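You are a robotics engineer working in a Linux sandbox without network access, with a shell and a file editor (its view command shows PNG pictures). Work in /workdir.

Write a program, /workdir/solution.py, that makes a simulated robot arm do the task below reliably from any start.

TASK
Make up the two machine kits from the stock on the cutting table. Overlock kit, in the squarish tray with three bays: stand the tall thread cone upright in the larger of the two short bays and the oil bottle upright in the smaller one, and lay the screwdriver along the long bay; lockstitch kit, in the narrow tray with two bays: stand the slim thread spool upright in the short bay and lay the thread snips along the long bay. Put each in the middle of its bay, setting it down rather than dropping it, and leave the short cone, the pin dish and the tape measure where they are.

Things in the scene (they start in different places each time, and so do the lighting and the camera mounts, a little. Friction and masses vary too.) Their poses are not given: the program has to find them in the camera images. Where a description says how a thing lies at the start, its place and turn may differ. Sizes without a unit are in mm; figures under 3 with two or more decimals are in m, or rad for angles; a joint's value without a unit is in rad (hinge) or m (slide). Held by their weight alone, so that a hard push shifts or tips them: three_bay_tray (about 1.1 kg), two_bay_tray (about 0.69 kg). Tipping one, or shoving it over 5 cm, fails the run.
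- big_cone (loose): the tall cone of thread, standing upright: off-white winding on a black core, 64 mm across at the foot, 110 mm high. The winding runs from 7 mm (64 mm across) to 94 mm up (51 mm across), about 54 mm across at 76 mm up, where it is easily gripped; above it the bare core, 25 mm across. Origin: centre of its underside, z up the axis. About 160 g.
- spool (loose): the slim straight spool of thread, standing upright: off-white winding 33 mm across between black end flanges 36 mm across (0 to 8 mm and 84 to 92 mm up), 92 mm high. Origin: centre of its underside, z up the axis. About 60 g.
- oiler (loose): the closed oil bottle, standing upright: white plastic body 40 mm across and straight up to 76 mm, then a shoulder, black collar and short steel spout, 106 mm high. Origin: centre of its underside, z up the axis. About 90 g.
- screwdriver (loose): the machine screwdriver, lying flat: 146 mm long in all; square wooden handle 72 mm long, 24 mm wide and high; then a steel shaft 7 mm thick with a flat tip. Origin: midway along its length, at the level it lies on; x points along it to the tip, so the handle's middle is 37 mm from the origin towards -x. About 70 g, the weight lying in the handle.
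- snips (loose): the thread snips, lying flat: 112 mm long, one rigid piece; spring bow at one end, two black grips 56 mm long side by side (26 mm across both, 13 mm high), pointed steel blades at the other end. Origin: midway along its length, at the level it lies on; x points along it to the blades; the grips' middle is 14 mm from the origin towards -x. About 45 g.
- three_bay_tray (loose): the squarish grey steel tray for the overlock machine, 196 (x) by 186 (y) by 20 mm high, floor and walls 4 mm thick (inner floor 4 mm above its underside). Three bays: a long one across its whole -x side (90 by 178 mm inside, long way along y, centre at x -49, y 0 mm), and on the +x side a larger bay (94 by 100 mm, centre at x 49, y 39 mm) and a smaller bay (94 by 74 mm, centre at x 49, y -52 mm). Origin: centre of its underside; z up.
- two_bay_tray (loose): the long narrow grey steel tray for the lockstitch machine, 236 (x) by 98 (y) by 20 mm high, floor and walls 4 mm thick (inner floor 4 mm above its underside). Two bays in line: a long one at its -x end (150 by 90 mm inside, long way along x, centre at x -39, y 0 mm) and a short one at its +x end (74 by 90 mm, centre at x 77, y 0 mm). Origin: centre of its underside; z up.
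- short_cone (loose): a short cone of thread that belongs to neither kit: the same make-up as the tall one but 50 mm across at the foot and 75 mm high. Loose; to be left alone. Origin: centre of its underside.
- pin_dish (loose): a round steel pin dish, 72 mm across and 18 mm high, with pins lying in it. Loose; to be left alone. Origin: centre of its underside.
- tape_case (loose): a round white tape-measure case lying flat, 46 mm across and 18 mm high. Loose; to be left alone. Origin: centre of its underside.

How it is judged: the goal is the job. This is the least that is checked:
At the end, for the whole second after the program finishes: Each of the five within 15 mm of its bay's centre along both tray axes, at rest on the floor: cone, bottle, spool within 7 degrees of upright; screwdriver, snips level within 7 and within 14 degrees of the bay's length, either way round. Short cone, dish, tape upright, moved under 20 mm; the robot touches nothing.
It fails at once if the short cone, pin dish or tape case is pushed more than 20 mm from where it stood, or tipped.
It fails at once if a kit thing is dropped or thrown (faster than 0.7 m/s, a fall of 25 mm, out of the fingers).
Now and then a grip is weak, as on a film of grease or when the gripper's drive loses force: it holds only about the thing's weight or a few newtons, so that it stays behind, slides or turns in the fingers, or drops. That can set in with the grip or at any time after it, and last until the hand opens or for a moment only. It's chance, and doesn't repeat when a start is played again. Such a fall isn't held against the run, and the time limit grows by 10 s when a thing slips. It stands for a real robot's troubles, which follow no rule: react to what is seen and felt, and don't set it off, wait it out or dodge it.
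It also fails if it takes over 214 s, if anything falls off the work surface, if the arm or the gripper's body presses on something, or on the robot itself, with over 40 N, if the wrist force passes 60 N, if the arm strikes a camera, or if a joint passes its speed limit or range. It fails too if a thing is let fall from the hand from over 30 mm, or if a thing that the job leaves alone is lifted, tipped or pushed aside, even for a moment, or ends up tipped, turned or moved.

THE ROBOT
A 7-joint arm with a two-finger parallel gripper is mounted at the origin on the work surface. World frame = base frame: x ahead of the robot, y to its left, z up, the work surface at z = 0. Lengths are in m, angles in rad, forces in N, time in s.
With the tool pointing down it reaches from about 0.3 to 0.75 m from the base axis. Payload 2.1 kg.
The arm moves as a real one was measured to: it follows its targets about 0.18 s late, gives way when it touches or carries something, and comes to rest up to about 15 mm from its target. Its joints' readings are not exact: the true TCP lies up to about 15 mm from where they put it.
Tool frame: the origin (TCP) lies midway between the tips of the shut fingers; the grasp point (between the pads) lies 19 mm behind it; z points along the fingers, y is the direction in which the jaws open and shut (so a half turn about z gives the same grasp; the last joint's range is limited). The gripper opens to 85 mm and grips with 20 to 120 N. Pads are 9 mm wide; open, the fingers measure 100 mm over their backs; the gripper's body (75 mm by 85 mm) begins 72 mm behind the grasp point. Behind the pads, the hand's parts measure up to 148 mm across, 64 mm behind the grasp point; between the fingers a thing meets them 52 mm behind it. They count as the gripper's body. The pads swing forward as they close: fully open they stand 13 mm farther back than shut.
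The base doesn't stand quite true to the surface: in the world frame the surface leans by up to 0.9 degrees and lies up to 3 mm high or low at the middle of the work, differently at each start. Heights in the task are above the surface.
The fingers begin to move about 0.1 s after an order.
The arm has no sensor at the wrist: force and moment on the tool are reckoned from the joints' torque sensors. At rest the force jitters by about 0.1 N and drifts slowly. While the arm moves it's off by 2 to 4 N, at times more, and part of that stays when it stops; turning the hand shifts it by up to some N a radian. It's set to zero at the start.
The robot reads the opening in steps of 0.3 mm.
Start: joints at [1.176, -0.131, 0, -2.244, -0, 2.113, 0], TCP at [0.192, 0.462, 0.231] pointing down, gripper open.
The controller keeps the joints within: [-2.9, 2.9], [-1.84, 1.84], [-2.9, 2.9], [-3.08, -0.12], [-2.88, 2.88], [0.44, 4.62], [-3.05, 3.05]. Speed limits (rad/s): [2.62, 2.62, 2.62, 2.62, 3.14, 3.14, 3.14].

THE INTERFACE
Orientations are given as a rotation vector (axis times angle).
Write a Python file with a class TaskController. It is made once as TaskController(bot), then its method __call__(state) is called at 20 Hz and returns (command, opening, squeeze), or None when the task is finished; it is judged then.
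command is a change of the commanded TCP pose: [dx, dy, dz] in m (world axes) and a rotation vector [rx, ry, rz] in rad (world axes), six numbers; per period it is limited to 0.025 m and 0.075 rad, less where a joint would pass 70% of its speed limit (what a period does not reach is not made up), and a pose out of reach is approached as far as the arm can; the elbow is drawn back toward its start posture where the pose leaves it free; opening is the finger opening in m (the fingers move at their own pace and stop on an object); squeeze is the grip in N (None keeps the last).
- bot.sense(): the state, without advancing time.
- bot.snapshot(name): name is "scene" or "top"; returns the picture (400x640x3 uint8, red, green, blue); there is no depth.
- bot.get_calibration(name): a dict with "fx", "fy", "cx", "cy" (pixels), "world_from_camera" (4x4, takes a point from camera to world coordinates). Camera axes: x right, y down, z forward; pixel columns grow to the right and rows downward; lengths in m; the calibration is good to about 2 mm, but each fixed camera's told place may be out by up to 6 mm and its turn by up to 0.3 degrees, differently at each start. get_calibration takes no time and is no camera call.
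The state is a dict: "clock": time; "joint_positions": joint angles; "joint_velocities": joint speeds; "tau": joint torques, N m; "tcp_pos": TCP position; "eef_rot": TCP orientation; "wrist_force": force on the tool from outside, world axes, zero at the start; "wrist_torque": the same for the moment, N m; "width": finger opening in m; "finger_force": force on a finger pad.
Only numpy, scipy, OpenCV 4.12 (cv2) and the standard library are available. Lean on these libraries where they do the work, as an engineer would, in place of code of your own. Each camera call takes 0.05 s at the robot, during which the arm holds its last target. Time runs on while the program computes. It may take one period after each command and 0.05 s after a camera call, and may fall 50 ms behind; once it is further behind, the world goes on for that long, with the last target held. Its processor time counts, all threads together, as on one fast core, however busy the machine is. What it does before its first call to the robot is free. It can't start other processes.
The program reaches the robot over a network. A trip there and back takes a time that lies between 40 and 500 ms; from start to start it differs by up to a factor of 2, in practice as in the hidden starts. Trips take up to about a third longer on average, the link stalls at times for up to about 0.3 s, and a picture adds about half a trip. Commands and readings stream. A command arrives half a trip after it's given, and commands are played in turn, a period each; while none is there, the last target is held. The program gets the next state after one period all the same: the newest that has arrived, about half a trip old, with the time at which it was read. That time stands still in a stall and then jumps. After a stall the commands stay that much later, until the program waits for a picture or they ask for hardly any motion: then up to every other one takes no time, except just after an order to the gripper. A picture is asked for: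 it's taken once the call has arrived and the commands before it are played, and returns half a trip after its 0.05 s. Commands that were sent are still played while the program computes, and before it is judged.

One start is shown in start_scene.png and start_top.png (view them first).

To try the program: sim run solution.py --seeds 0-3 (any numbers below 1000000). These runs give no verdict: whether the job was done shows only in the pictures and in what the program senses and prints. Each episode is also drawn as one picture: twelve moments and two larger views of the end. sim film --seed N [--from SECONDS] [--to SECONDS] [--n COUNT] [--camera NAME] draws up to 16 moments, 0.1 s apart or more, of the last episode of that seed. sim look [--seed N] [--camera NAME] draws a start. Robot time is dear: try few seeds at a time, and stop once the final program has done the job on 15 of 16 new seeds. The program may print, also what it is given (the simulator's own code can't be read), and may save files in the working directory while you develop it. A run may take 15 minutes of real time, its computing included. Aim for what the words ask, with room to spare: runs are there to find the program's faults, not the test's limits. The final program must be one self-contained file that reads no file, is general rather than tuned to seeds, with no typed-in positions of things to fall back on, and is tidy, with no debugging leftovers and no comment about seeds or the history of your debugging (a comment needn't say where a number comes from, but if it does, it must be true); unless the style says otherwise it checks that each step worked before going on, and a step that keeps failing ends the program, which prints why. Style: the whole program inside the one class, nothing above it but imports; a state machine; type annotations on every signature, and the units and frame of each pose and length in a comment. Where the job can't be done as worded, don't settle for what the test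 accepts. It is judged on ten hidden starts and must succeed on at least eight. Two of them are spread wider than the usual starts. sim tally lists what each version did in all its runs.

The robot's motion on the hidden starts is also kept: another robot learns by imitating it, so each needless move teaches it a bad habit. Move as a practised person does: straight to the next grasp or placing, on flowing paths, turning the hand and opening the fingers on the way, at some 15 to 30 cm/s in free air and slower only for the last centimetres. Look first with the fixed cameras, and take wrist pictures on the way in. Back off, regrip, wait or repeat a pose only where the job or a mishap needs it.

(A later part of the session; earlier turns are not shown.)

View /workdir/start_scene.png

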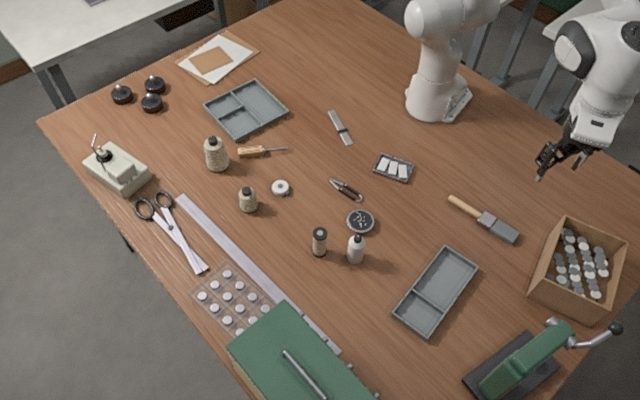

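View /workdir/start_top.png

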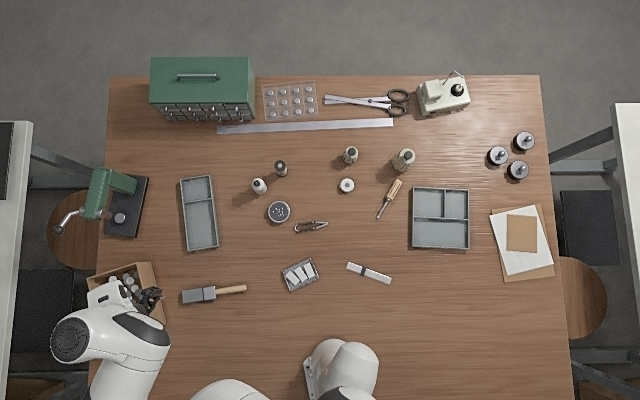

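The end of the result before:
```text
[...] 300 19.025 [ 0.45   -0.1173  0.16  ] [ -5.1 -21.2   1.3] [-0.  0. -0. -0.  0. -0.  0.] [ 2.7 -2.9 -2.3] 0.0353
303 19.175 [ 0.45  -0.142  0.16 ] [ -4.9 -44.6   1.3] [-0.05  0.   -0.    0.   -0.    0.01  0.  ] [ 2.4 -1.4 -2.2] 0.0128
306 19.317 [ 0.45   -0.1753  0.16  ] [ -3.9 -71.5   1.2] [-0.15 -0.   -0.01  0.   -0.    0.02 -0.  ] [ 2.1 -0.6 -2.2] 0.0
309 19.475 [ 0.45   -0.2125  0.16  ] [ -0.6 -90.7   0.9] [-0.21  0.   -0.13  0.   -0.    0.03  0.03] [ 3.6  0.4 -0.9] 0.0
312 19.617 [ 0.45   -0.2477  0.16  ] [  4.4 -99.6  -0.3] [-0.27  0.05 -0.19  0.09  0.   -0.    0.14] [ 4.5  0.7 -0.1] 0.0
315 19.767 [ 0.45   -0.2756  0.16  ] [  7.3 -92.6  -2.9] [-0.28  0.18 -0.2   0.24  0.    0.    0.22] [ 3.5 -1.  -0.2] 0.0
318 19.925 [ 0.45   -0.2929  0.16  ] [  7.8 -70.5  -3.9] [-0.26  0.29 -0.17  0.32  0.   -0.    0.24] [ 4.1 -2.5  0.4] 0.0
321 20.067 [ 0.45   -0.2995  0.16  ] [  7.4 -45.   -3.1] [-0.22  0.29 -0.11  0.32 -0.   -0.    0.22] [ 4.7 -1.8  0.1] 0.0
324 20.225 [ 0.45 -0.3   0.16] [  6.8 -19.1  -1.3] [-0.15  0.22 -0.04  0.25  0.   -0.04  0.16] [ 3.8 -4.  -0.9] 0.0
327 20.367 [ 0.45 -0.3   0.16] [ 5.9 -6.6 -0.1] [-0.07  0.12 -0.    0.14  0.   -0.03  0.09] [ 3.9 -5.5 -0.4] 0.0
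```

```bash
cd /workdir; cat > dev/probe3.py <<'E'
import numpy as np, cv2, pickle, time, os
from scipy.spatial.transform import Rotation as R
class TaskController:
    def __init__(self, bot):
        self.bot=bot; self.shots=[]; self.log=[]
        self.g=self.run()
        self.cal={n:bot.get_calibration(n) for n in ("scene","top")}
        s=bot.sense(); self.p=s["tcp_pos"].copy(); self.r=R.from_rotvec(s["eef_rot"]); self.o=0.085
        self.s=s
    def shot(self):
        d={"s0":self.bot.sense()}
        for n in ("scene","top"):
            d[n]=self.bot.snapshot(n); d[n+"_s"]=self.bot.sense()
        print(np.round((d["top_s"]["tcp_pos"]-self.p)*1000,1),d["top_s"]["joint_positions"].round(2))
        self.shots.append(d)
    def go(self,p,r,o,T,hold=12):
        n=int(T*20); dp=np.array(p)-self.p; dr=(r*self.r.inv()).as_rotvec(); self.o=o
        u=np.linspace(0,1,n+1); s=10*u**3-15*u**4+6*u**5
        for k in np.diff(s):
            self.p=self.p+dp*k; self.r=R.from_rotvec(dr*k)*self.r
            yield np.r_[dp*k,dr*k]
        for k in range(hold): yield np.zeros(6)
    def run(self):
        self.shot()
        D=R.from_euler("x",np.pi)
        yield from self.go((.5,0,.45),D,.085,3,0)
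        H=R.from_euler("y",-1.8)*D
        p=(.54,0,.88)
        yield from self.go(p,H,.085,4); self.shot()
        for o in (.055,.03):
            yield from self.go(p,H,o,.1); self.shot()
        yield from self.go(p,H,0,.1); self.shot()
        yield from self.go(p,H*R.from_euler("z",np.pi/2),.085,2.2); self.shot()
        yield from self.go(p,H*R.from_euler("z",np.pi/2),.03,.3); self.shot()
    def __call__(self,s):
        self.s=s
        c=next(self.g,None)
        self.log.append((s,self.p.copy(),self.r.as_rotvec(),self.o))
        if c is None:
            pickle.dump(dict(shots=self.shots,log=self.log,cal=self.cal),open("data/close.pkl","wb"))
            return None
        return c,self.o,40
E
sim run dev/probe3.py --seeds 0
cat > dev/view_close.py <<'E'
import cv2,pickle,numpy as np
from scipy.spatial.transform import Rotation as R
def proj(c,P):
    T=np.linalg.inv(c["world_from_camera"]); q=P@T[:3,:3].T+T[:3,3]
    return np.stack([c["fx"]*q[...,0]/q[...,2]+c["cx"],c["fy"]*q[...,1]/q[...,2]+c["cy"]],-1)
d=pickle.load(open('data/close.pkl','rb'));t=[]
for i,s in enumerate(d['shots'][1:]):
    st=s['top_s'];Rm=R.from_rotvec(st['eef_rot']).as_matrix()
    a,b=np.meshgrid(np.arange(-90,90,1/3),np.arange(30,-220,-1/3))
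    L=np.stack([0*a,a,b] if i<4 else [a,0*a,b],-1)/1000
    u=proj(d['cal']['top'],L@Rm.T+st['tcp_pos']).astype('f4')
    im=cv2.remap(s['top'][...,::-1].copy(),u,None,cv2.INTER_CUBIC)
    im=(255*(im/255)**.6).astype('u1')
    for k in range(0,540,60): im[::4,k+30 if k+30<540 else 0]=(0,255,0)
    for k in range(30,750,60): im[k,::4]=(0,255,0)
    t.append(im)
cv2.imwrite('pics/c.png',np.vstack([np.hstack(t[:3]),np.hstack(t[3:])]))
E
python3 dev/view_close.py
```

View /workdir/pics/c.png

```text
seed 0: ran (18.79 s)
  peaks (forces smoothed over 0.04 s; joint_speed as a share of its limit): {'wrist_N': 0.74, 'joint_speed': 0.29}
  printed:
    [ 0.  0. -0.] [ 1.18 -0.13  0.   -2.24 -0.    2.11  0.  ]
    [ -1.2   1.  -11.5] [ 0.01 -0.63 -0.02 -2.19 -0.11  3.33  0.08]
    [ -1.2   1.2 -11.3] [ 0.01 -0.63 -0.02 -2.19 -0.09  3.33  0.08]
    [ -1.2   1.4 -11.2] [ 0.01 -0.63 -0.02 -2.19 -0.08  3.33  0.08]
    [ -1.2   1.3 -11.1] [ 0.01 -0.63 -0.02 -2.19 -0.07  3.33  0.08]
    [-0.9  3.3 -9.3] [ 0.05 -0.62  0.05 -2.16  0.44  3.33  1.14]
    [ 0.1  3.8 -6. ] [ 0.04 -0.62  0.04 -2.16  0.33  3.33  1.25]
seed 0 drawn, picture: /workdir/pics/film_29_0.png
1 run
```

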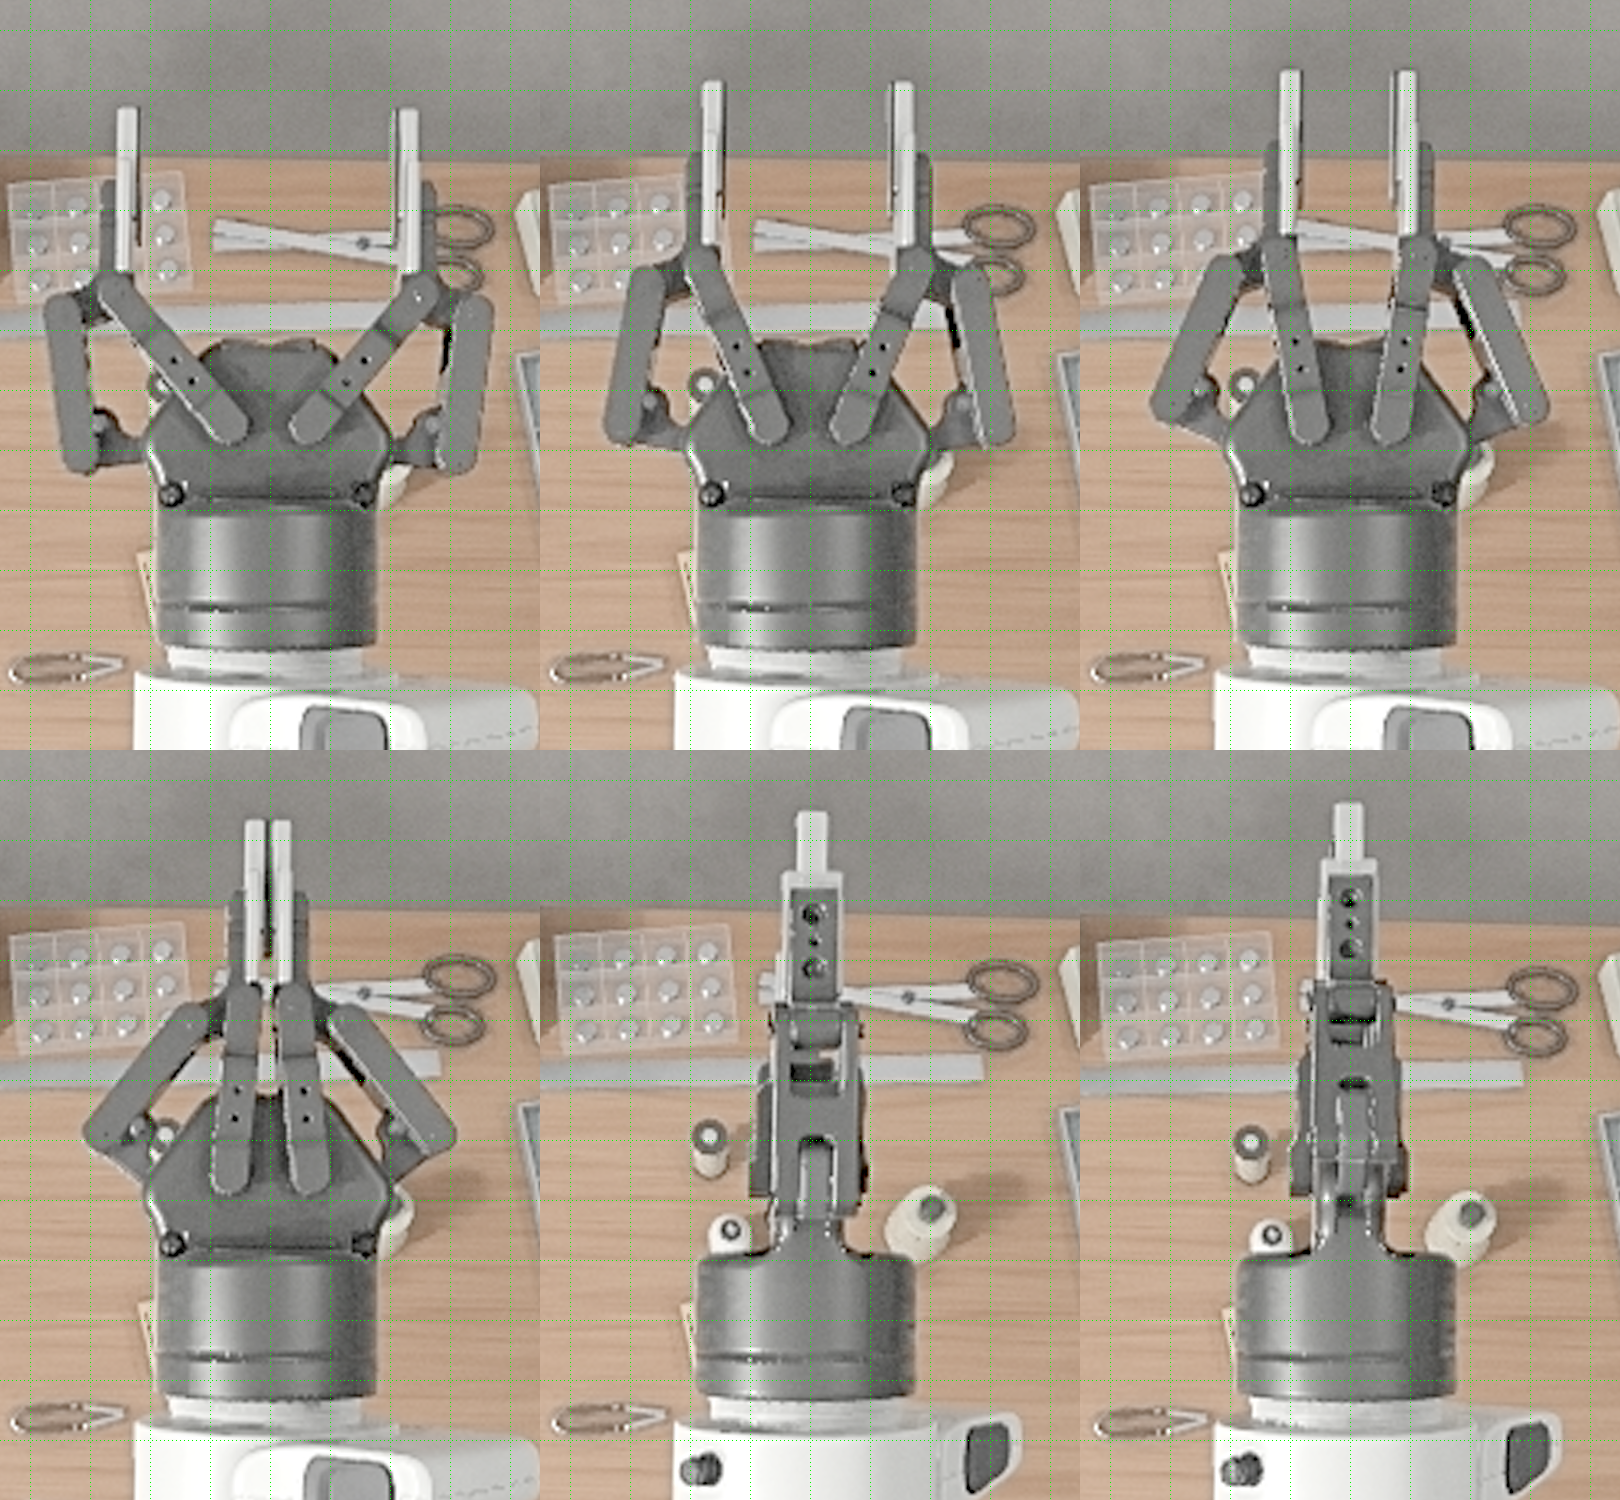

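```bash
cd /workdir; cat > dev/feat.py <<'E'
import cv2,pickle,numpy as np
rows=[]
for s,n,box in [(15,'top',(110,250,240,440)),(8,'scene',(110,280,200,400)),(12,'scene',(100,270,200,400))]:
    im=pickle.load(open(f'data/s_{s:03d}.pkl','rb'))[n].astype('f4')
    a=im[box[0]:box[1],box[2]:box[3]]
    L=np.log(a+8)
    rg=L[...,0]-L[...,1]; gb=L[...,1]-L[...,2]
    print(np.median(rg),np.median(gb),np.median(a,(0,1)))
    g=lambda x:np.repeat(np.clip(x*255,0,255)[...,None],3,2)
    r=np.hstack([a[...,::-1],g(rg/np.median(rg)*.7),g(gb/np.median(gb)*.5)])
    rows.append(cv2.resize(r.astype('u1'),None,fx=3,fy=3,interpolation=cv2.INTER_NEAREST))
cv2.imwrite('pics/f.png',np.vstack(rows))
E
python3 dev/feat.py
```

View /workdir/pics/f.png

```text
0.20359898 0.17589045 [169. 137. 113.]
0.19159555 0.1586051 [183. 149. 125.]
0.26826382 0.2492156 [162. 121.  91.]
```

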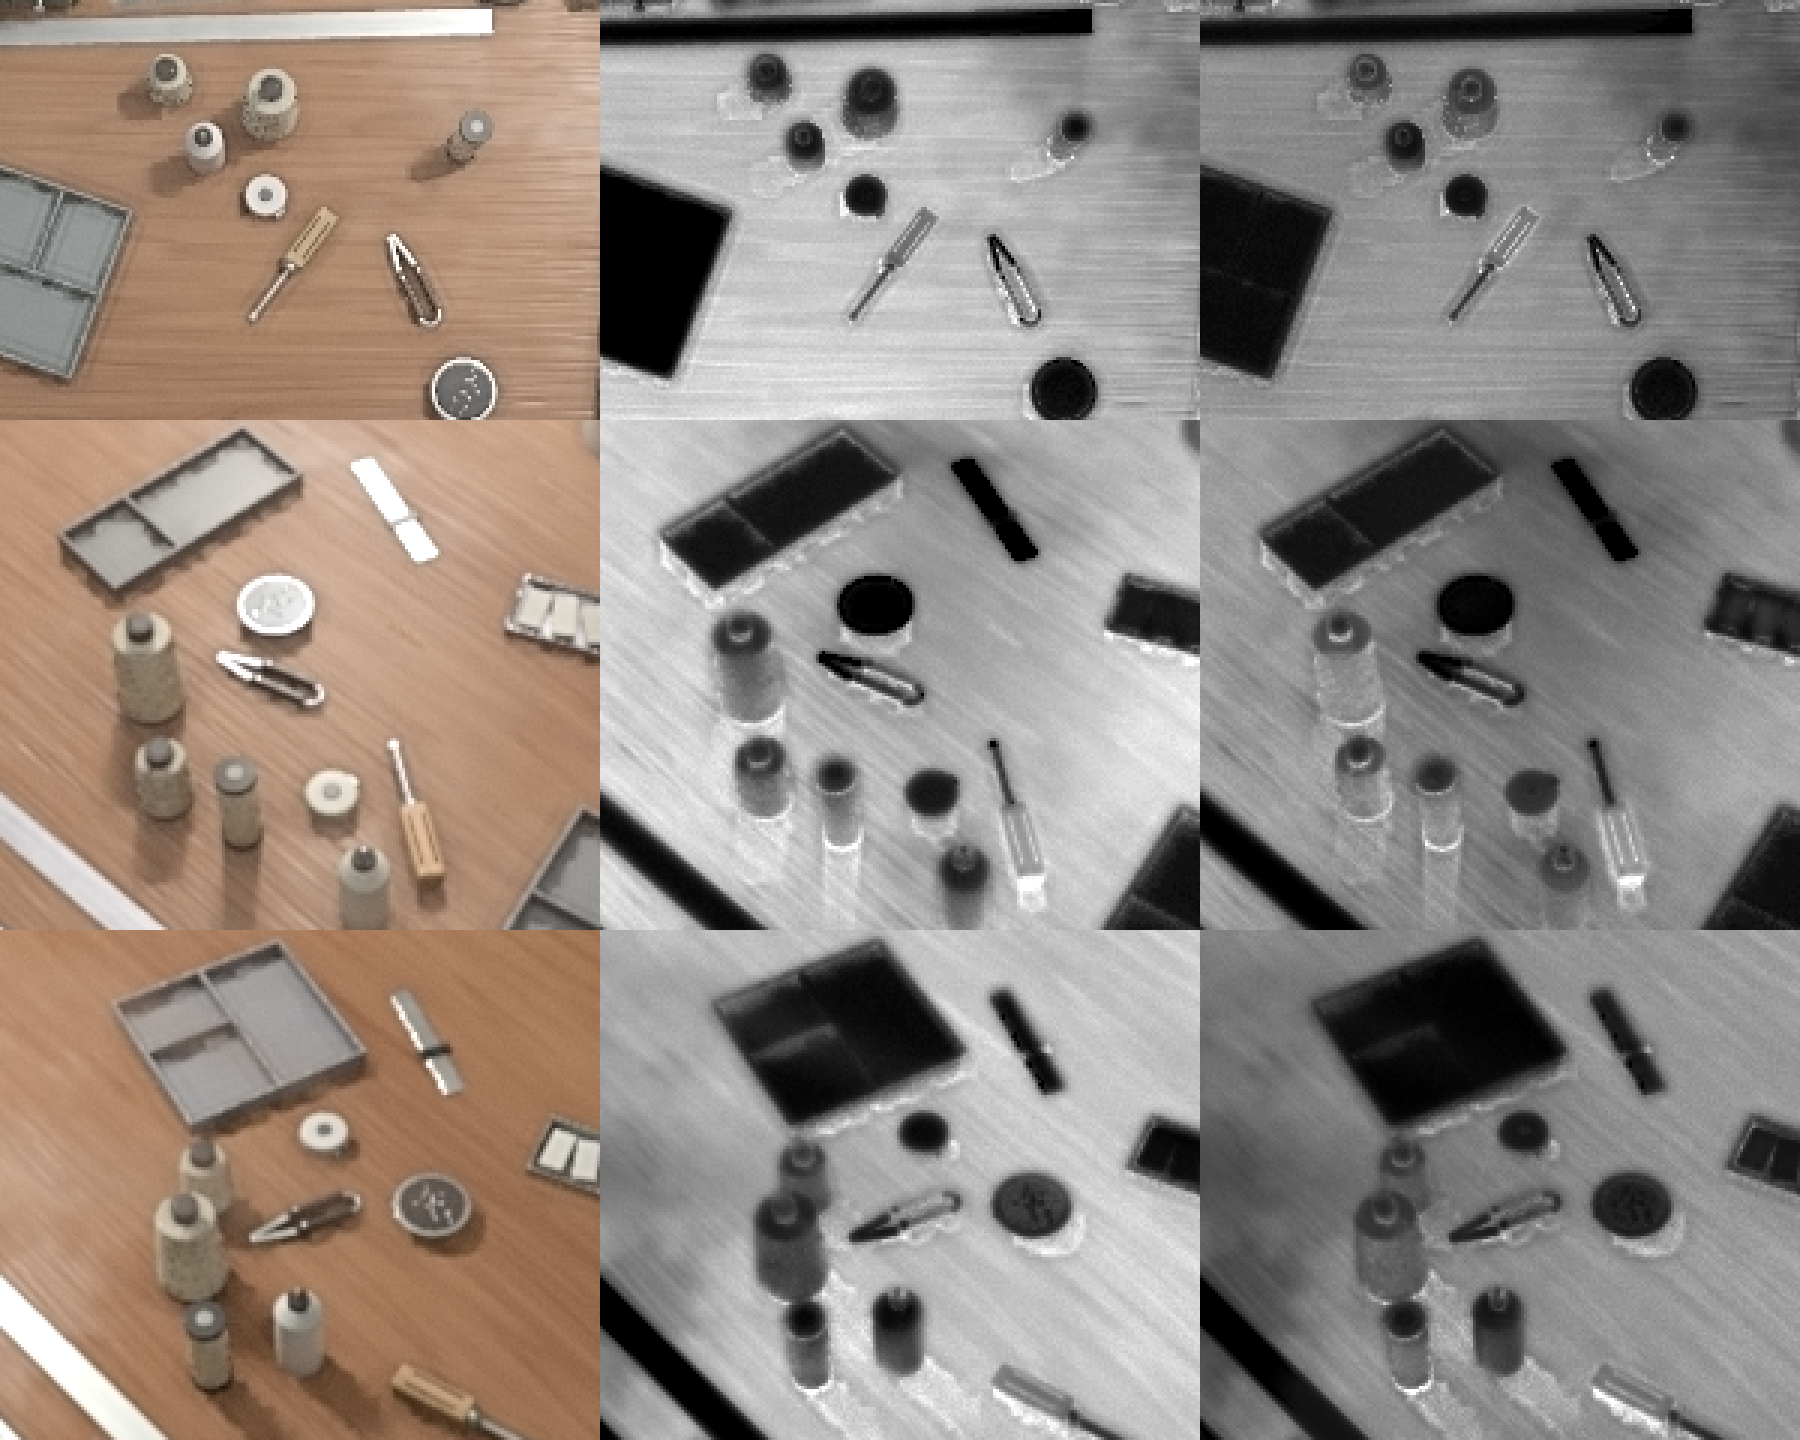

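```bash
cd /workdir; cat > dev/vis.py <<'E'
import numpy as np, cv2, pickle, time
from scipy.spatial.transform import Rotation
cv2.setNumThreads(1)
WOOD=(165,122,95); BLACK=(62,58,55); CREAM=(195,188,168); CREAM_S=(160,146,120); WHITE=(215,213,205); WHITE_S=(180,172,160)
STEEL=(190,188,185); GREY=(140,143,142); GREY_S=(100,96,92); HANDLE=(205,170,125); HANDLE_S=(160,122,85)
def box(x0,x1,y0,y1,z0,z1): return np.array([(x,y,z) for x in(x0,x1) for y in(y0,y1) for z in(z0,z1)],float)/1000
def rnd(d0,z0,d1=None,z1=None):
    a=np.linspace(0,2*np.pi,24,endpoint=False)
    return np.vstack([np.c_[d/2*np.cos(a),d/2*np.sin(a),np.full(24,z)] for d,z in((d0,z0),(d1 or d0,z0 if z1 is None else z1))])/1000
def bar(p,q,w,z0,z1):
    p,q=np.array(p,float),np.array(q,float); n=np.array([p[1]-q[1],q[0]-p[0]]); n*=w/2/np.hypot(*n)
    return np.array([(*(e+s*n),z) for e in(p,q) for s in(-1,1) for z in(z0,z1)])/1000
def tray(lx,ly,div):
    x,y=lx/2,ly/2
    walls=[(-x,x,-y,4-y),(-x,x,y-4,y),(-x,4-x,-y,y),(x-4,x,-y,y)]+div
    return [(box(-x,x,-y,y,4,4),GREY)]+[(box(*w,2,20),GREY_S) for w in walls]+[(box(*w,20,20),GREY) for w in walls]
M={
"three_bay_tray":tray(196,186,[(-4,2,-89,89),(2,94,-15,-11)]),
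"two_bay_tray":tray(236,98,[(36,40,-45,45)]),
"big_cone":[(rnd(64,0,64,7),BLACK),(rnd(64,7,51,94),CREAM_S),(rnd(51,94),CREAM),(rnd(25,94,25,110),BLACK)],
"short_cone":[(rnd(50,0,50,5),BLACK),(rnd(50,5,40,62),CREAM_S),(rnd(40,62),CREAM),(rnd(22,62,22,75),BLACK)],
"spool":[(rnd(36,0,36,8),BLACK),(rnd(33,8,33,84),CREAM_S),(rnd(36,84,36,92),BLACK),(rnd(14,92),GREY)],
"oiler":[(rnd(40,0,40,76),WHITE_S),(rnd(40,76,20,86),WHITE),(rnd(18,86,18,96),BLACK),(rnd(4,96,4,106),GREY)],
"pin_dish":[(rnd(68,0,72,18),GREY_S),(rnd(72,18),STEEL),(rnd(62,18),(90,90,90))],
"tape_case":[(rnd(46,0,46,18),HANDLE_S),(rnd(46,18),WHITE),(rnd(15,18),GREY)],
"screwdriver":[(box(-1,73,-3.5,3.5,9,15),STEEL),(box(-73,-1,-12,12,0,24),HANDLE_S),(box(-73,-1,-12,12,24,24),HANDLE)],
"snips":[(bar((14,s*9),(56,s*2),6,5,8),STEEL) for s in(-1,1)]+[(bar((-42,s*10),(-54,s*7),4,3,10),STEEL) for s in(-1,1)]+[(box(-56,-53,-7,7,3,10),STEEL)]+[(box(-42,14,s*6,s*13,0,13),BLACK) for s in(-1,1)],
}
def proj(c,P):
    T=c["world_from_camera"]; q=(P-T[:3,3])@T[:3,:3]
    return q[...,:2]/q[...,2:]*(c["fx"],c["fy"])+(c["cx"],c["cy"])
def unproj(c,u,z):
    T=c["world_from_camera"]; d=T[:3,:3]@np.r_[(u-np.array([c["cx"],c["cy"]]))/(c["fx"],c["fy"]),1]
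    return T[:3,3]+d*(z-T[2,3])/d[2]
def render(c,parts,p,Rm,pad=5,S=4):
    if (c["world_from_camera"][:3,3]-p)@Rm[:,2]<0: parts=parts[::-1]
    U=[proj(c,v@Rm.T+p) for v,_ in parts]; A=np.vstack(U)
    lo=np.floor(A.min(0)).astype(int)-pad; w,h=np.ceil(A.max(0)).astype(int)+pad+1-lo
    im=np.empty((h*S,w*S,3),np.uint8); im[:]=WOOD
    for u,(_,col) in zip(U,parts):
        cv2.fillConvexPoly(im,cv2.convexHull(np.round(((u-lo+.5)*S-.5)*16).astype(np.int32)),col,cv2.LINE_8,4)
    return cv2.resize(im,(w,h),interpolation=cv2.INTER_AREA),lo
def feats(im,wood):
    def lc(x):
        L=np.log(np.asarray(x,np.float32)+8); return L[...,1],L[...,0]-L[...,1]
    L,C=lc(im); L0,C0=lc(wood)
    L=np.tanh((L-L0)/.5); C=np.clip(1-C/np.maximum(C0,.1),0,1)
    F=cv2.GaussianBlur(np.dstack([L,C]).astype('f4'),(0,0),.7)
    gx=cv2.Sobel(F,-1,1,0,scale=1/8); gy=cv2.Sobel(F,-1,0,1,scale=1/8)
    a,b,c=(gx*gx).sum(2),(gy*gy).sum(2),(gx*gy).sum(2); n=a+b+.08**2
    m=np.sqrt(gx*gx+gy*gy+.12**2)
    return np.dstack([WL*gx[...,0]/m[...,0],WL*gy[...,0]/m[...,0],gx[...,1]/m[...,1],gy[...,1]/m[...,1],WE*(a-b)/n,WE*2*c/n]).astype('f4')
WL=1.;WE=.7
def woodmap(im):
    s=cv2.resize(im,None,fx=.25,fy=.25,interpolation=cv2.INTER_AREA).astype('f4')
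    L=np.log(s+8); w=((L[...,0]-L[...,1])>.13).astype('f4')[...,None]+1e-3
    w=np.repeat(w,3,2)
    b=cv2.GaussianBlur(s*w,(0,0),4)/cv2.GaussianBlur(w,(0,0),4)
    return cv2.resize(b,im.shape[1::-1])
def crop(F,lo,size):
    return cv2.warpAffine(F,np.array([[1,0,-lo[0]],[0,1,-lo[1]]],float),tuple(int(v) for v in size),flags=cv2.INTER_NEAREST)
def corr(F,T):
    return cv2.matchTemplate(F[...,:3],T[...,:3],cv2.TM_CCORR)+cv2.matchTemplate(F[...,3:],T[...,3:],cv2.TM_CCORR)
def match(c,F,parts,p,Rm,r):
    im,lo=render(c,parts,p,Rm); T=feats(im,WOOD)
    W=crop(F,lo-r,np.array(T.shape[1::-1])+2*r)
    S=corr(W,T)/(T*T).sum()
    _,v,_,(i,j)=cv2.minMaxLoc(S[1:-1,1:-1]); i+=1;j+=1
    sub=lambda a,b,c_:np.clip(.5*(a-c_)/min(a-2*b+c_,-1e-6),-.5,.5)
    return v,np.array([i+sub(*S[j,i-1:i+2]),j+sub(*S[j-1:j+2,i])])-r
Rz=lambda a:Rotation.from_euler('z',a).as_matrix()
H={k:max(v[:,2].max() for v,_ in m) for k,m in M.items()}
YAW={"three_bay_tray":36,"two_bay_tray":36,"screwdriver":36,"snips":36}
def candidates(c,F,name,K=5):
    u=proj(c,np.array([[x,y,0] for x in(.3,.8) for y in(-.55,.55)])); lo=u.min(0).astype(int); size=u.max(0).astype(int)-lo
    p=np.array([.55,0,0]);u0=proj(c,p); best=np.full(size[::-1],-1.,'f4'); arg=np.zeros(size[::-1])
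    n=YAW.get(name,1)
    for a in np.arange(n)*2*np.pi/n:
        im,l=render(c,M[name],p,Rz(a)); T=feats(im,WOOD)
        o=np.round(u0).astype(int)-l
        S=corr(crop(F,lo-o,size+T.shape[1::-1]-1),T)/(T*T).sum()
        arg[S>best]=a; best=np.maximum(best,S)
    out=[]
    for k in range(K):
        _,v,_,ij=cv2.minMaxLoc(best); out.append((v,unproj(c,lo+ij,0),arg[ij[1],ij[0]])); cv2.circle(best,ij,8,-1,-1)
    return out
def refine(cal,F,name,p,a):
    ref=np.array([0,0,H[name]*.8])
    for it in range(2):
        if name in YAW:
            st=(.06,.025)[it]
            al=a+st*np.array([-1,0,1]); v=[match(cal['top'],F['top'],M[name],p,Rz(b),4)[0] for b in al]
            a+=st*np.clip(.5*(v[0]-v[2])/min(v[0]-2*v[1]+v[2],-1e-6),-1.5,1.5)
        v,d=match(cal['top'],F['top'],M[name],p,Rz(a),4)
        p=unproj(cal['top'],proj(cal['top'],p+ref)+d,ref[2])-ref
    v2,d2=match(cal['scene'],F['scene'],M[name],p,Rz(a),10)
    return v,v2,p,a,d2
if __name__=="__main__":
    import sys
    np.set_printoptions(precision=3,suppress=True,linewidth=200)
    res={}
    for s in range(24):
        d=pickle.load(open(f'data/s_{s:03d}.pkl','rb')); t=time.process_time()
        cal={n:d[n+'_cal'] for n in('top','scene')}; F={n:feats(d[n],woodmap(d[n])) for n in cal}
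        line=f"{s:2d}";res[s]={}
        for name in M:
            r=sorted([refine(cal,F,name,p,a) for v,p,a in candidates(cal['top'],F['top'],name)],key=lambda r:-r[0]-r[1])
            line+=" |%s %.2f %.2f (%.2f)"%(name[:3],r[0][0],r[0][1],(r[1][0]+r[1][1])/2); res[s][name]=r[0]
        print(line,round(time.process_time()-t,1))
    pickle.dump(res,open('data/res.pkl','wb'))
E
python3 dev/vis.py
cat > dev/avg.py <<'E'
import sys; sys.path.insert(0,'dev')
from vis import *
res=pickle.load(open('data/res.pkl','rb'))
D={s:pickle.load(open(f'data/s_{s:03d}.pkl','rb')) for s in res}
rows=[]
for cam in('top','scene'):
  t=[];t2=[]
  for name in list(M)[2:]:
    acc=[];acc2=[]
    for s in res:
        v,v2,p,a,d2=res[s][name]; c=D[s][cam+'_cal']
        g=np.arange(-100,100)*.0008; X,Y=np.meshgrid(g,-g)
        if name in YAW or H[name]<.03: P=np.stack([X,Y,0*X+H[name]*.8],-1)@Rz(a).T+p
        else:
            w=c['world_from_camera'][:3,3]-p-[0,0,H[name]*.8]; w/=np.linalg.norm(w); e=np.cross([0,0,1],w); e/=np.linalg.norm(e); f=np.cross(w,e)
            P=X[...,None]*e+Y[...,None]*f+p+[0,0,H[name]*.8]
        u=proj(c,P); acc.append(cv2.remap(D[s][cam],(u+(d2 if cam=='scene' else 0)).astype('f4'),None,cv2.INTER_CUBIC))
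        im,lo=render(c,M[name],p,Rz(a)); acc2.append(cv2.remap(im,(u-lo).astype('f4'),None,cv2.INTER_CUBIC,borderMode=cv2.BORDER_REPLICATE))
    t.append(np.median(acc,0));t2.append(np.median(acc2,0))
  rows+=[np.hstack(t),np.hstack(t2)]
cv2.imwrite('pics/avg.png',np.vstack(rows)[...,::-1].astype('u1'))
E
python3 dev/avg.py
```

View /workdir/pics/avg.png

```text
 0 |thr 0.96 0.89 (0.37) |two 0.83 0.77 (0.70) |big 0.90 0.84 (0.41) |sho 0.88 0.77 (0.68) |spo 0.83 0.74 (0.40) |oil 0.88 0.74 (0.68) |pin 0.90 0.81 (0.49) |tap 0.98 0.88 (0.63) |scr 0.80 0.81 (0.69) |sni 0.51 0.48 (0.31) 3.6
 1 |thr 0.86 0.88 (0.81) |two 0.93 0.87 (0.46) |big 0.90 0.80 (0.42) |sho 0.90 0.77 (0.77) |spo 0.82 0.76 (0.41) |oil 0.93 0.79 (0.67) |pin 0.85 0.86 (0.51) |tap 0.96 1.04 (0.65) |scr 0.80 0.78 (0.68) |sni 0.48 0.53 (0.29) 3.6
 2 |thr 1.01 0.83 (0.91) |two 0.91 0.79 (0.49) |big 0.90 0.87 (0.39) |sho 0.82 0.84 (0.74) |spo 0.79 0.86 (0.41) |oil 0.84 0.91 (0.68) |pin 0.90 0.80 (0.47) |tap 0.98 0.93 (0.64) |scr 0.77 0.54 (0.65) |sni 0.50 0.56 (0.32) 3.5
 3 |thr 0.87 0.78 (0.80) |two 1.01 0.80 (0.40) |big 0.85 0.86 (0.35) |sho 0.81 0.88 (0.71) |spo 0.70 0.86 (0.40) |oil 0.87 0.87 (0.67) |pin 0.89 0.55 (0.38) |tap 0.96 0.97 (0.69) |scr 0.83 0.61 (0.62) |sni 0.49 0.49 (0.31) 3.5
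 4 |thr 0.87 0.90 (0.81) |two 0.90 0.93 (0.83) |big 0.81 0.72 (0.39) |sho 0.83 0.63 (0.67) |spo 0.85 0.64 (0.39) |oil 0.83 0.61 (0.57) |pin 0.82 0.77 (0.50) |tap 0.96 0.98 (0.55) |scr 0.67 0.54 (0.59) |sni 0.50 0.51 (0.28) 3.5
 5 |thr 0.82 0.83 (0.77) |two 0.94 0.87 (0.82) |big 0.89 0.80 (0.40) |sho 0.91 0.74 (0.71) |spo 0.80 0.75 (0.39) |oil 0.85 0.83 (0.69) |pin 0.83 0.80 (0.47) |tap 0.95 0.99 (0.67) |scr 0.72 0.59 (0.60) |sni 0.50 0.54 (0.29) 3.6
 6 |thr 0.77 0.80 (0.78) |two 0.90 0.90 (0.81) |big 0.92 0.78 (0.33) |sho 0.72 0.80 (0.71) |spo 0.82 0.68 (0.35) |oil 0.90 0.73 (0.58) |pin 0.84 0.82 (0.42) |tap 0.95 0.97 (0.55) |scr 0.70 0.63 (0.64) |sni 0.45 0.48 (0.30) 3.6
 7 |thr 0.96 0.74 (0.83) |two 1.01 0.84 (0.54) |big 0.81 0.81 (0.41) |sho 0.79 0.88 (0.71) |spo 0.74 0.82 (0.41) |oil 0.76 0.91 (0.62) |pin 0.89 0.75 (0.50) |tap 0.97 0.91 (0.64) |scr 0.71 0.64 (0.64) |sni 0.51 0.54 (0.30) 3.7
 8 |thr 0.79 0.88 (0.81) |two 0.94 0.83 (0.84) |big 0.89 0.54 (0.40) |sho 0.84 0.57 (0.68) |spo 0.81 0.51 (0.37) |oil 0.90 0.47 (0.57) |pin 0.91 0.66 (0.33) |tap 0.96 0.93 (0.72) |scr 0.68 0.59 (0.64) |sni 0.55 0.55 (0.34) 3.7
 9 |thr 0.85 0.82 (0.82) |two 1.00 0.88 (0.47) |big 0.92 0.79 (0.36) |sho 0.86 0.78 (0.63) |spo 0.86 0.78 (0.40) |oil 0.70 0.78 (0.64) |pin 0.91 0.85 (0.48) |tap 0.94 0.93 (0.61) |scr 0.75 0.58 (0.66) |sni 0.52 0.50 (0.34) 3.6
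10 |thr 0.92 0.84 (0.80) |two 0.89 0.74 (0.39) |big 0.89 0.78 (0.38) |sho 0.89 0.77 (0.71) |spo 0.81 0.76 (0.40) |oil 0.86 0.82 (0.67) |pin 0.82 0.70 (0.48) |tap 0.95 1.00 (0.63) |scr 0.70 0.59 (0.65) |sni 0.45 0.53 (0.28) 3.7
11 |thr 0.91 0.89 (0.86) |two 0.96 0.87 (0.79) |big 0.90 0.63 (0.40) |sho 0.91 0.58 (0.66) |spo 0.82 0.60 (0.38) |oil 0.84 0.69 (0.62) |pin 0.88 0.82 (0.48) |tap 0.96 1.00 (0.67) |scr 0.78 0.83 (0.67) |sni 0.53 0.52 (0.33) 3.6
12 |thr 1.07 0.84 (0.95) |two 0.88 0.88 (0.77) |big 0.88 0.72 (0.36) |sho 0.80 0.70 (0.68) |spo 0.81 0.59 (0.33) |oil 0.85 0.77 (0.57) |pin 0.91 0.81 (0.40) |tap 0.97 1.01 (0.64) |scr 0.71 0.57 (0.62) |sni 0.49 0.56 (0.28) 3.5
13 |thr 0.88 0.83 (0.84) |two 0.94 0.91 (0.82) |big 0.92 0.82 (0.36) |sho 0.87 0.79 (0.65) |spo 0.81 0.82 (0.39) |oil 0.72 0.78 (0.70) |pin 0.89 0.85 (0.44) |tap 0.96 0.96 (0.68) |scr 0.87 0.69 (0.67) |sni 0.50 0.51 (0.30) 3.7
14 |thr 1.01 0.84 (0.90) |two 0.93 0.92 (0.74) |big 0.70 0.76 (0.42) |sho 0.83 0.73 (0.73) |spo 0.73 0.69 (0.35) |oil 0.79 0.80 (0.61) |pin 0.85 0.73 (0.50) |tap 0.94 0.96 (0.68) |scr 0.80 0.81 (0.61) |sni 0.52 0.51 (0.36) 3.6
15 |thr 0.95 0.85 (0.88) |two 1.01 0.92 (0.49) |big 0.87 0.80 (0.41) |sho 0.77 0.79 (0.66) |spo 0.61 0.64 (0.35) |oil 0.79 0.66 (0.60) |pin 0.84 0.83 (0.40) |tap 0.92 0.91 (0.62) |scr 0.76 0.54 (0.62) |sni 0.53 0.49 (0.29) 3.6
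16 |thr 0.99 0.88 (0.92) |two 0.91 0.89 (0.76) |big 0.71 0.65 (0.40) |sho 0.86 0.48 (0.66) |spo 0.75 0.33 (0.41) |oil 0.77 0.65 (0.60) |pin 0.89 0.88 (0.44) |tap 0.96 0.91 (0.72) |scr 0.70 0.49 (0.57) |sni 0.46 0.50 (0.29) 3.6
17 |thr 0.85 0.83 (0.84) |two 0.85 0.81 (0.77) |big 0.89 0.87 (0.36) |sho 0.89 0.86 (0.73) |spo 0.79 0.80 (0.40) |oil 0.87 0.75 (0.70) |pin 0.84 0.86 (0.48) |tap 0.97 1.00 (0.65) |scr 0.75 0.56 (0.65) |sni 0.48 0.53 (0.29) 3.7
18 |thr 0.56 0.68 (0.56) |two 0.88 0.77 (0.78) |big 0.89 0.81 (0.34) |sho 0.66 0.80 (0.71) |spo 0.83 0.73 (0.37) |oil 0.88 0.77 (0.53) |pin 0.89 0.63 (0.49) |tap 0.96 1.00 (0.64) |scr 0.87 0.71 (0.68) |sni 0.47 0.56 (0.30) 3.7
19 |thr 1.02 0.90 (0.96) |two 0.82 0.94 (0.73) |big 0.82 0.51 (0.34) |sho 0.75 0.47 (0.60) |spo 0.78 0.52 (0.41) |oil 0.78 0.43 (0.55) |pin 0.81 0.82 (0.43) |tap 0.95 0.97 (0.62) |scr 0.71 0.52 (0.59) |sni 0.48 0.54 (0.29) 3.6
20 |thr 0.81 0.89 (0.84) |two 0.92 0.96 (0.80) |big 0.92 0.55 (0.45) |sho 0.86 0.63 (0.66) |spo 0.84 0.55 (0.43) |oil 0.90 0.48 (0.63) |pin 0.89 0.74 (0.35) |tap 0.97 0.86 (0.69) |scr 0.76 0.58 (0.65) |sni 0.52 0.58 (0.33) 3.6
21 |thr 1.01 0.83 (0.91) |two 0.90 0.84 (0.77) |big 0.83 0.83 (0.33) |sho 0.68 0.83 (0.68) |spo 0.71 0.65 (0.40) |oil 0.76 0.81 (0.60) |pin 0.83 0.63 (0.48) |tap 0.93 0.94 (0.63) |scr 0.71 0.59 (0.65) |sni 0.49 0.46 (0.35) 3.6
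22 |thr 0.91 0.77 (0.82) |two 1.01 0.83 (0.51) |big 0.82 0.69 (0.41) |sho 0.82 0.83 (0.71) |spo 0.67 0.77 (0.39) |oil 0.81 0.91 (0.66) |pin 0.87 0.79 (0.51) |tap 0.96 0.97 (0.69) |scr 0.81 0.65 (0.68) |sni 0.54 0.48 (0.35) 3.6
23 |thr 0.94 0.83 (0.85) |two 1.00 0.83 (0.78) |big 0.78 0.77 (0.42) |sho 0.80 0.74 (0.62) |spo 0.71 0.46 (0.35) |oil 0.73 0.65 (0.61) |pin 0.81 0.74 (0.38) |tap 0.93 0.98 (0.62) |scr 0.77 0.70 (0.61) |sni 0.47 0.47 (0.29) 3.5
```

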